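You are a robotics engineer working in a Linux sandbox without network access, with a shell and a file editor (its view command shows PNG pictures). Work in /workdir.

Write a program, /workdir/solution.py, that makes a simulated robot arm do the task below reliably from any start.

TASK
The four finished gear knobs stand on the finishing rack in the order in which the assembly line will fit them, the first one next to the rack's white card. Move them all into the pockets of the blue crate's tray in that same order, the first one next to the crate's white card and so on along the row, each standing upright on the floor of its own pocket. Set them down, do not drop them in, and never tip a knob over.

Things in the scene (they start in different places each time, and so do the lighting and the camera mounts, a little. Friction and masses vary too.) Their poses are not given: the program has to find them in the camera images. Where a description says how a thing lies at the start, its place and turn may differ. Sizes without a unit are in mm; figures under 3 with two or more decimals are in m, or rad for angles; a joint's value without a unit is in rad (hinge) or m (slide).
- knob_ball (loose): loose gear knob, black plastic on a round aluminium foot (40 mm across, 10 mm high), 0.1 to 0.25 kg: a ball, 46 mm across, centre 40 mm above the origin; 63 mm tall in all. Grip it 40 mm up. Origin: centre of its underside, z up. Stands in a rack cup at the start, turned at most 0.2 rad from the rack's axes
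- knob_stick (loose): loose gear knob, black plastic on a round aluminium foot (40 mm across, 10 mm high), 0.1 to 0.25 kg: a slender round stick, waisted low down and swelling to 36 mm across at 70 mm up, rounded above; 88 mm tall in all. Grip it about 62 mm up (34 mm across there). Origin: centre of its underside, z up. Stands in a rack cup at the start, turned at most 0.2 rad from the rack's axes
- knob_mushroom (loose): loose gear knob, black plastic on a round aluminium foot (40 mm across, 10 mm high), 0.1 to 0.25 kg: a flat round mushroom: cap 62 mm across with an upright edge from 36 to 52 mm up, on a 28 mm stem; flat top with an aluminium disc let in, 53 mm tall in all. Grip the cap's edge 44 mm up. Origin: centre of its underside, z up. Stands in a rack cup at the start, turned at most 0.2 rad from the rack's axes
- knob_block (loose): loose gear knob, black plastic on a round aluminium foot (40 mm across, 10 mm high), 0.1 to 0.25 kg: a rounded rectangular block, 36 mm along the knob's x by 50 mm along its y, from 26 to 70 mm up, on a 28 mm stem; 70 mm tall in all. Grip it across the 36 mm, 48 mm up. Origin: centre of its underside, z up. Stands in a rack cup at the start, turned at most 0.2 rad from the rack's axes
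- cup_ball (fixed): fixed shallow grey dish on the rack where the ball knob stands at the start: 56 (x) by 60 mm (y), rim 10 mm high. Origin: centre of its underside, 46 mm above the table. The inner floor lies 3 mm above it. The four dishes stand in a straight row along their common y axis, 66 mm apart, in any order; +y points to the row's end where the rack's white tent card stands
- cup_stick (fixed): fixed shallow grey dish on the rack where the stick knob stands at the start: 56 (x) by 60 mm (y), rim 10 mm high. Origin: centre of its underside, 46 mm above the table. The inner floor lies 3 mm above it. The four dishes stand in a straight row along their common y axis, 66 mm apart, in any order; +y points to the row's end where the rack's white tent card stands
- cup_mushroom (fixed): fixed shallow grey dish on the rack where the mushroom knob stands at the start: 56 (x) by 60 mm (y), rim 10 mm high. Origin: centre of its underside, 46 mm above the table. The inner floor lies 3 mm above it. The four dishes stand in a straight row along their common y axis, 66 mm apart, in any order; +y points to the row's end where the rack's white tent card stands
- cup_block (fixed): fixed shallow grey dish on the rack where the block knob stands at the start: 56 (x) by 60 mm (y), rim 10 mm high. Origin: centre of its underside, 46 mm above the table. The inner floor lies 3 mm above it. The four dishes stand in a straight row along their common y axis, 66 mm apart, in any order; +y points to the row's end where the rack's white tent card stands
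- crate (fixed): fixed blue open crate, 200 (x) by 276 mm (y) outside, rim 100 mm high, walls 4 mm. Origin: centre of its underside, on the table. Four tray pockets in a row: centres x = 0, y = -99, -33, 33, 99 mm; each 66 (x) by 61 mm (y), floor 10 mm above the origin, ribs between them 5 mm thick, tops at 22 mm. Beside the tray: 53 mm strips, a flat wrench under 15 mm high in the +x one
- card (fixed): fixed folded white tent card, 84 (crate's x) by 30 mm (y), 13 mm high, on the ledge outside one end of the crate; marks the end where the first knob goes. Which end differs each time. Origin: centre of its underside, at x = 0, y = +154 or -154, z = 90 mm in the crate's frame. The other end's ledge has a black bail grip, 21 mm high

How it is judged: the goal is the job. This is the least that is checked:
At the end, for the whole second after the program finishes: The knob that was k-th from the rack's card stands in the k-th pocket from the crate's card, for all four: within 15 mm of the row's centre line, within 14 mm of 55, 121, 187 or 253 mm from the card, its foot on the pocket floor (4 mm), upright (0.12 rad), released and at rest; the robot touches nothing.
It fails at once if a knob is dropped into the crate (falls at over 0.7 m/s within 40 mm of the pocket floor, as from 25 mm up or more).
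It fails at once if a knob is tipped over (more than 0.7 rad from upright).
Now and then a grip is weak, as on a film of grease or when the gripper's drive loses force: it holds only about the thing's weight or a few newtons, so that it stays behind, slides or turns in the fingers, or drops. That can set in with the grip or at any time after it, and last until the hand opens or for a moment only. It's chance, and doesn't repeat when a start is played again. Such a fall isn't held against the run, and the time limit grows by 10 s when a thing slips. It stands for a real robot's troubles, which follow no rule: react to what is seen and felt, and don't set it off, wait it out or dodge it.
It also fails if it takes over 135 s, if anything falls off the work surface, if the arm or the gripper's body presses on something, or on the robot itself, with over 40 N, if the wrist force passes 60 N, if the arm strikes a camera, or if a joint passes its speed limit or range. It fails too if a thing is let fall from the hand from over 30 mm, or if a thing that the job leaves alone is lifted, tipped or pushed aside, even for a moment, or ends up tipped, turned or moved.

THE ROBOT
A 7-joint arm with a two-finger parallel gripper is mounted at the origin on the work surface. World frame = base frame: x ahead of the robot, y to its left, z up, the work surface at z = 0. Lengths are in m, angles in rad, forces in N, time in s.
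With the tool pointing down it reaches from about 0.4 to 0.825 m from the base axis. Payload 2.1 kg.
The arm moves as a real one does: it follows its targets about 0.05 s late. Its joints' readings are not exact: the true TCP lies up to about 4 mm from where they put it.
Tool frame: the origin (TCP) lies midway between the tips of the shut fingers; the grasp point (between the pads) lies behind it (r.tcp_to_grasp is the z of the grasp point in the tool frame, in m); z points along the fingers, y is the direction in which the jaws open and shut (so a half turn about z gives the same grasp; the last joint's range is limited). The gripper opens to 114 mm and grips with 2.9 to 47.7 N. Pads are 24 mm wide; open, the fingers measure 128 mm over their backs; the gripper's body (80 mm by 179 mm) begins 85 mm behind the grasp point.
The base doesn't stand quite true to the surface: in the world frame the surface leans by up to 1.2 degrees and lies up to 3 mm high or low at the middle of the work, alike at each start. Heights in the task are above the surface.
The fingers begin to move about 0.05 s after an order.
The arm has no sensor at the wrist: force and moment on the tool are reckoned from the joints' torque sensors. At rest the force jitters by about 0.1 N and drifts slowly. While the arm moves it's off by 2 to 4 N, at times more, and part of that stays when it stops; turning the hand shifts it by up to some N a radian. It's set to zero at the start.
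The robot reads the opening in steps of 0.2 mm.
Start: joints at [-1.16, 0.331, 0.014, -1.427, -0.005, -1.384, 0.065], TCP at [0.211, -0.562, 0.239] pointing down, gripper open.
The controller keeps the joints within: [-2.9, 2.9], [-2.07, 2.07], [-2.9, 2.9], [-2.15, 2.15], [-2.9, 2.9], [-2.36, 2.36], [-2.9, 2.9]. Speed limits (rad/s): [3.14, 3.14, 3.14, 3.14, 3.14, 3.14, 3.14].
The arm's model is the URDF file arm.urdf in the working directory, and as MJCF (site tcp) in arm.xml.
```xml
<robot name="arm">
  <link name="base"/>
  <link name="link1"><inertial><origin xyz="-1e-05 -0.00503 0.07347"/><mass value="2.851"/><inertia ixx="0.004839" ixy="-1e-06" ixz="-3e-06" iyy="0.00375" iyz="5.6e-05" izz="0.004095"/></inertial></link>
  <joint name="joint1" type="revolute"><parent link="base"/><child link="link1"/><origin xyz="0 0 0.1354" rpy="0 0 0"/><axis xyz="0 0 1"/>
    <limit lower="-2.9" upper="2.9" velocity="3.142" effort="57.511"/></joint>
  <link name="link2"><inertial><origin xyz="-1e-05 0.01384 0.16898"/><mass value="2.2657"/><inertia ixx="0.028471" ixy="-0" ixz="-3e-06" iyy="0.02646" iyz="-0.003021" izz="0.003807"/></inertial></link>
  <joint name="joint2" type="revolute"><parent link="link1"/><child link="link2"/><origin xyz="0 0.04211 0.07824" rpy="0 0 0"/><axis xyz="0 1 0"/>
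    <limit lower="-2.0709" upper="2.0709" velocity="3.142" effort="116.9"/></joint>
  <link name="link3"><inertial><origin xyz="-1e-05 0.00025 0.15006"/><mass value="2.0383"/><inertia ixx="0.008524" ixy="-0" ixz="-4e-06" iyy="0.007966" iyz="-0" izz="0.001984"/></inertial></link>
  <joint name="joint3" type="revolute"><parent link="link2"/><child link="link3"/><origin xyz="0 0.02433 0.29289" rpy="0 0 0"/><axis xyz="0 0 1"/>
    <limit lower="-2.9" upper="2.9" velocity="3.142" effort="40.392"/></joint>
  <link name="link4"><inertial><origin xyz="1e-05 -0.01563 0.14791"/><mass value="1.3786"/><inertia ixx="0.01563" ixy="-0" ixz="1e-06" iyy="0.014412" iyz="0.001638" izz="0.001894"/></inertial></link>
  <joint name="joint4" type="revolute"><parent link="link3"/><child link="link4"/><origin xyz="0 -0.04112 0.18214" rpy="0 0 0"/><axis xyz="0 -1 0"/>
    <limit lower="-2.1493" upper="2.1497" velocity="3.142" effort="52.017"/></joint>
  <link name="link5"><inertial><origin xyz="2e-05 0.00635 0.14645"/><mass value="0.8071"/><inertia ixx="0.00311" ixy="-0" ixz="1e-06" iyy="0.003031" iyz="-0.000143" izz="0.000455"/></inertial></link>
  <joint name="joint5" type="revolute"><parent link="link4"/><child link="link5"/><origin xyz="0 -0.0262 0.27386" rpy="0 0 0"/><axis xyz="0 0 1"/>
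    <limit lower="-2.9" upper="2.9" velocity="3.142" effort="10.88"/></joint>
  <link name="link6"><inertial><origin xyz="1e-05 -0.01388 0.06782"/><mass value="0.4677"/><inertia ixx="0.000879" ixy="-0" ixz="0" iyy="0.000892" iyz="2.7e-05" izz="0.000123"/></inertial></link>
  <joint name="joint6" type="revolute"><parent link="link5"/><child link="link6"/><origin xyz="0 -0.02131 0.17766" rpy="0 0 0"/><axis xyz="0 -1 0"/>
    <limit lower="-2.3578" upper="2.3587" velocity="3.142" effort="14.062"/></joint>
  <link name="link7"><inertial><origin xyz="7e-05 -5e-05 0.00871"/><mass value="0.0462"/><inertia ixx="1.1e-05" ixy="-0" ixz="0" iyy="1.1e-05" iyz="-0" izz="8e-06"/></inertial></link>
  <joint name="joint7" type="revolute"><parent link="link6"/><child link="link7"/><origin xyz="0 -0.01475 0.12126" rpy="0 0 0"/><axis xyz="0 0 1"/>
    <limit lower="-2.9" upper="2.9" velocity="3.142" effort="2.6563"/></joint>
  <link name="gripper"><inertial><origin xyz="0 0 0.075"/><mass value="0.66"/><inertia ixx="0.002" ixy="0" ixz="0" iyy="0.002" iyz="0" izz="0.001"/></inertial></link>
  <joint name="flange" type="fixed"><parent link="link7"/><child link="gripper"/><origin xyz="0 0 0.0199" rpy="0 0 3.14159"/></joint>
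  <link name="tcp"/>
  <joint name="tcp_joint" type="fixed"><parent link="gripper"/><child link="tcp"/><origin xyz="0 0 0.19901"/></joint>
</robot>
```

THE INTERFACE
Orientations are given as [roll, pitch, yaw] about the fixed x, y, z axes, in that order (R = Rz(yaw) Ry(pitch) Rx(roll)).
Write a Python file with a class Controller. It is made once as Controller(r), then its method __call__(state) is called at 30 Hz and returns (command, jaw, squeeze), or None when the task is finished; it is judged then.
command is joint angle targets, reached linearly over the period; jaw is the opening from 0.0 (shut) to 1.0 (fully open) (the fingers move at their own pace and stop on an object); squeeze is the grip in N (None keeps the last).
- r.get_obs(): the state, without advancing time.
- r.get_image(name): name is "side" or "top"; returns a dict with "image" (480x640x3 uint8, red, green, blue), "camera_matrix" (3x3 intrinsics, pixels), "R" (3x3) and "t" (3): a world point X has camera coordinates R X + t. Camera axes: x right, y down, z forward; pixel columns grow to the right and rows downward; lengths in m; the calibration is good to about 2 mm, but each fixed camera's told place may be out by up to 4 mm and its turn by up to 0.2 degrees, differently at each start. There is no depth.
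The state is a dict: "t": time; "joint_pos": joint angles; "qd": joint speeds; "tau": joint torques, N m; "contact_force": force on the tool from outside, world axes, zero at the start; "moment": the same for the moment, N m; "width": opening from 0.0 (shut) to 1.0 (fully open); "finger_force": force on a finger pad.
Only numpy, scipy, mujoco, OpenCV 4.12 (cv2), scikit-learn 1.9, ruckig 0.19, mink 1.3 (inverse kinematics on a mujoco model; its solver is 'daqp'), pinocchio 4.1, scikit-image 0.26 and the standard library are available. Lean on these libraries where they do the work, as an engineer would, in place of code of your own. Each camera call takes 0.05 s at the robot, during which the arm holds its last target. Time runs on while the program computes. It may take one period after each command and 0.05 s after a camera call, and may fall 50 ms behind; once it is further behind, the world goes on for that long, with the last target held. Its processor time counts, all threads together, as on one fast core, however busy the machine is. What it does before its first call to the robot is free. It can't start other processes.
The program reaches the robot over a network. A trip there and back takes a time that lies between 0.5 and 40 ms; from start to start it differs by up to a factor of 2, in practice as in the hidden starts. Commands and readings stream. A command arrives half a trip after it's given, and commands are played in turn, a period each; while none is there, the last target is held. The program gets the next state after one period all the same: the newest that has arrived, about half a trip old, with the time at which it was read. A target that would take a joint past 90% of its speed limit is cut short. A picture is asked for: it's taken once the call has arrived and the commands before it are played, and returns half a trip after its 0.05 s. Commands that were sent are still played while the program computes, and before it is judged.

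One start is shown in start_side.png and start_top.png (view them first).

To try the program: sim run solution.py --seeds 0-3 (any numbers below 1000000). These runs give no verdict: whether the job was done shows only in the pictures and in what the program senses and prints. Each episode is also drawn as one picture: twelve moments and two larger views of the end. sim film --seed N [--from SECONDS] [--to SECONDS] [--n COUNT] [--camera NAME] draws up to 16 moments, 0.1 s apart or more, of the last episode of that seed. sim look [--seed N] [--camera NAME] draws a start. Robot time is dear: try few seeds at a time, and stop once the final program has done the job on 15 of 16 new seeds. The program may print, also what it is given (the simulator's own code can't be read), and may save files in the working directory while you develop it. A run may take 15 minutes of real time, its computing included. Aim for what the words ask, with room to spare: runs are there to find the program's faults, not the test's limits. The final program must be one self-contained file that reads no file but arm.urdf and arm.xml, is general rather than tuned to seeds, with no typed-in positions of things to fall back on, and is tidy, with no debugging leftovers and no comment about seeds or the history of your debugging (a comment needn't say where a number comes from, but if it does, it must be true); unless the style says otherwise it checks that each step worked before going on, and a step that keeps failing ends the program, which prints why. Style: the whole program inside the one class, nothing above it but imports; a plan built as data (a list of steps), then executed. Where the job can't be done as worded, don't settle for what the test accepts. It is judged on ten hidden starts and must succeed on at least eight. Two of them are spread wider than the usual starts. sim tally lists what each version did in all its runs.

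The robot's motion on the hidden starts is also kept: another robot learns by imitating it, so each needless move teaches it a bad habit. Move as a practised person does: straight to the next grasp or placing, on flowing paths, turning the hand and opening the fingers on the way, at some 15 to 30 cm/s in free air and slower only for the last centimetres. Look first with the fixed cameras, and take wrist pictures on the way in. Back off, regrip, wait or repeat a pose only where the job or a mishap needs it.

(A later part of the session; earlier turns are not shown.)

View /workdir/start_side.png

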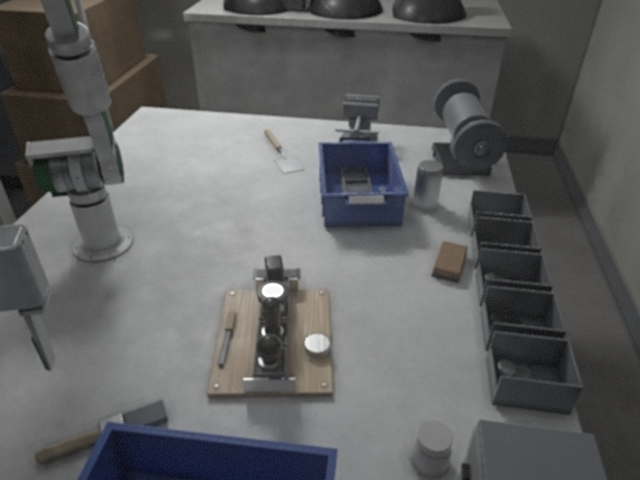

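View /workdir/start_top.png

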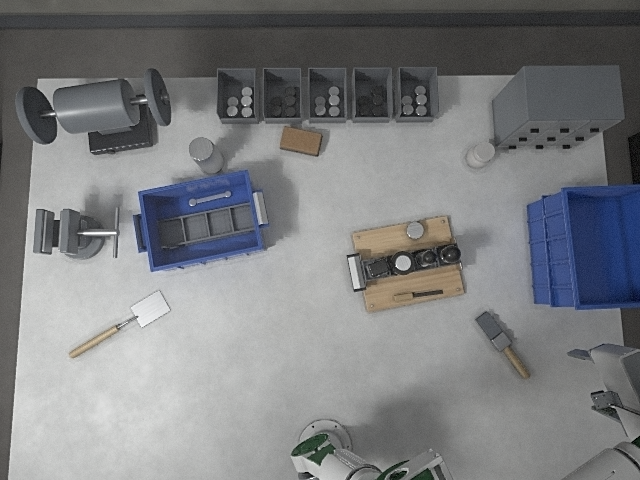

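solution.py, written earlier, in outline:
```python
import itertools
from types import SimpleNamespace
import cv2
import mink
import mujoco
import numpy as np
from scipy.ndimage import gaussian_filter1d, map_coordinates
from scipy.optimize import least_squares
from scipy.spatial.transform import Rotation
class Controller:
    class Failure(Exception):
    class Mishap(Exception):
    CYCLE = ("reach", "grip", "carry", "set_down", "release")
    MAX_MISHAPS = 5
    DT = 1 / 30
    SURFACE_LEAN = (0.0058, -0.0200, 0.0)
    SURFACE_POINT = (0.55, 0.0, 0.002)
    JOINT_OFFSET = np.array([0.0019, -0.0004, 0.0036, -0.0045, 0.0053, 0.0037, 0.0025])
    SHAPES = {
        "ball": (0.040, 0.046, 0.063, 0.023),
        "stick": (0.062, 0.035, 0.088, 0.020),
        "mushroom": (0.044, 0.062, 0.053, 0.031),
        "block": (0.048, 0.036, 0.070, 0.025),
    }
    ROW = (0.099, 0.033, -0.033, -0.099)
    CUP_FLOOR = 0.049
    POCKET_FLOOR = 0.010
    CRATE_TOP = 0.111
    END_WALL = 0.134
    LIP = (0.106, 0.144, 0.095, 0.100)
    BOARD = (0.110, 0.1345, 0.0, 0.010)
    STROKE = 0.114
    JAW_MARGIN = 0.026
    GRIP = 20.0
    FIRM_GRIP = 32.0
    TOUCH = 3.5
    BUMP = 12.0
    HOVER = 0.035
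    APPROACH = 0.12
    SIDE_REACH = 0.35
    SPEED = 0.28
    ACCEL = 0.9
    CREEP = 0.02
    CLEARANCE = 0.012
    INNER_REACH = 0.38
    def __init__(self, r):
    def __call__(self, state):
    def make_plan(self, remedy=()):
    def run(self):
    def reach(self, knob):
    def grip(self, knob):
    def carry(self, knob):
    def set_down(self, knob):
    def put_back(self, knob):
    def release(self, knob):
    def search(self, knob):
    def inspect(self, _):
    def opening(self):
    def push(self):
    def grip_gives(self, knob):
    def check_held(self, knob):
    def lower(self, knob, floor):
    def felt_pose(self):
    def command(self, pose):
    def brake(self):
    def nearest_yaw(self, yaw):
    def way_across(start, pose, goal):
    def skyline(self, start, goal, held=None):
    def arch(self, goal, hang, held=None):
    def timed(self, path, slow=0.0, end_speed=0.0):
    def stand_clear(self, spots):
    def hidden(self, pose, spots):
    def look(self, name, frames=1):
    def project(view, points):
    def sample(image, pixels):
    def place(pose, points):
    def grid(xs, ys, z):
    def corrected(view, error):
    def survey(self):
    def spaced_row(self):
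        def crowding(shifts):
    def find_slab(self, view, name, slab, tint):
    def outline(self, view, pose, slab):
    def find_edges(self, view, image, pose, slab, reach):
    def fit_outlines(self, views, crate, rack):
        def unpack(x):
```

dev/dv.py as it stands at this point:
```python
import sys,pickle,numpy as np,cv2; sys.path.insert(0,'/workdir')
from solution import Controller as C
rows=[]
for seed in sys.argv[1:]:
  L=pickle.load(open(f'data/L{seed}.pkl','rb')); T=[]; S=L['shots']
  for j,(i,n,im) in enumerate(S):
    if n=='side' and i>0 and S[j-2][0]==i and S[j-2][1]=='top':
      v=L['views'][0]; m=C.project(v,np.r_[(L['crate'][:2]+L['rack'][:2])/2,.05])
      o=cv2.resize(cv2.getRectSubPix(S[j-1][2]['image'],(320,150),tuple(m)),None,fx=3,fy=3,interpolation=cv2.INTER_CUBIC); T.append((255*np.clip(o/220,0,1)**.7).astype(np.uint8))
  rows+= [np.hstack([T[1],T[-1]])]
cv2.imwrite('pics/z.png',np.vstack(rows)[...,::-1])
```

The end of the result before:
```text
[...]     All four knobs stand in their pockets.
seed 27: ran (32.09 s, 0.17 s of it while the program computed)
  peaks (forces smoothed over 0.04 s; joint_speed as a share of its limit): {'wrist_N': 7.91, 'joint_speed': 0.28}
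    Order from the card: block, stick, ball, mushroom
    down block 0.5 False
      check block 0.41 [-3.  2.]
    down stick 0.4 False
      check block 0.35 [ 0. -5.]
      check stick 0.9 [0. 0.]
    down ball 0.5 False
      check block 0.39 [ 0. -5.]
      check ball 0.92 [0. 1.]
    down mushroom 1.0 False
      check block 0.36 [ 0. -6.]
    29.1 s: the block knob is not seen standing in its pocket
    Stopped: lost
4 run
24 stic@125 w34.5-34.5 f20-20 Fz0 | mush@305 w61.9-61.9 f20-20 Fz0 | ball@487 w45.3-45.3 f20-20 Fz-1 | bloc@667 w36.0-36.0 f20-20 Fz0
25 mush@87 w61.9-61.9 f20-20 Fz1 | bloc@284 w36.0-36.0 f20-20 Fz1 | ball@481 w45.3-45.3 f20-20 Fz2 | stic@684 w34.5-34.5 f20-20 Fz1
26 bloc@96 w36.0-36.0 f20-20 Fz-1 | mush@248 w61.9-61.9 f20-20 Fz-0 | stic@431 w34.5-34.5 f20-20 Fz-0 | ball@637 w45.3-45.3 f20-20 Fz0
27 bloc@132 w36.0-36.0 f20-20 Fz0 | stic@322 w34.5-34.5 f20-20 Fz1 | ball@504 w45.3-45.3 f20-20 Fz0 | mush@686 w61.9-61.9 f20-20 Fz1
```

```bash
cd /workdir; cat > dev/endv.py <<'E'
import sys,pickle,numpy as np,cv2; sys.path.insert(0,'/workdir')
from solution import Controller as C
T=[]
for seed in sys.argv[1:]:
  L=pickle.load(open(f'data/L{seed}.pkl','rb'))
  im=[im for i,n,im in L['shots'] if n=='top'][-1]
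  v=L['views'][0]; m=C.project(v,np.r_[L['crate'][:2],.05])
  o=cv2.resize(cv2.getRectSubPix(im['image'],(156,76),tuple(m)),None,fx=6,fy=6,interpolation=cv2.INTER_CUBIC); o=(255*np.clip(o/190,0,1)**.7).astype(np.uint8)
  cv2.putText(o,seed+' '+' '.join(k.kind for k in L['knobs']),(5,22),0,.8,(255,255,0),2); T.append(o)
if len(T)%2: T.append(o*0)
cv2.imwrite('pics/z.png',np.vstack([np.hstack(T[i:i+2]) for i in range(0,len(T),2)])[...,::-1])
E
python3 dev/endv.py 24 25 26 27
```

View /workdir/pics/z.png

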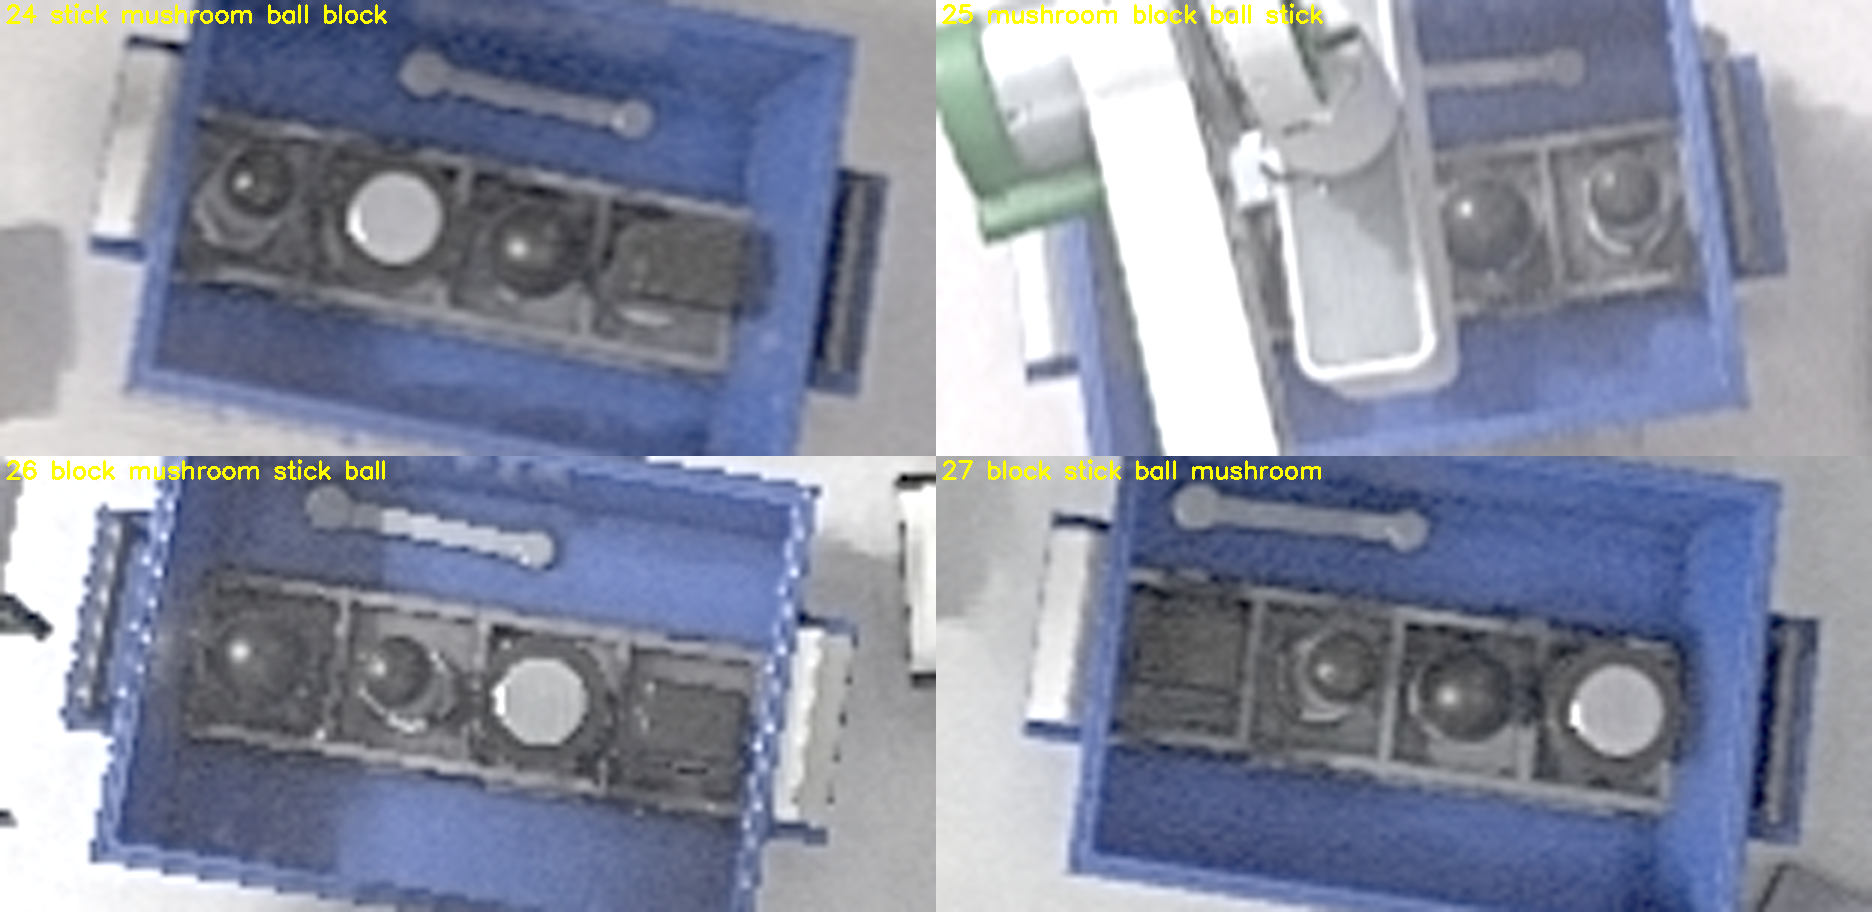

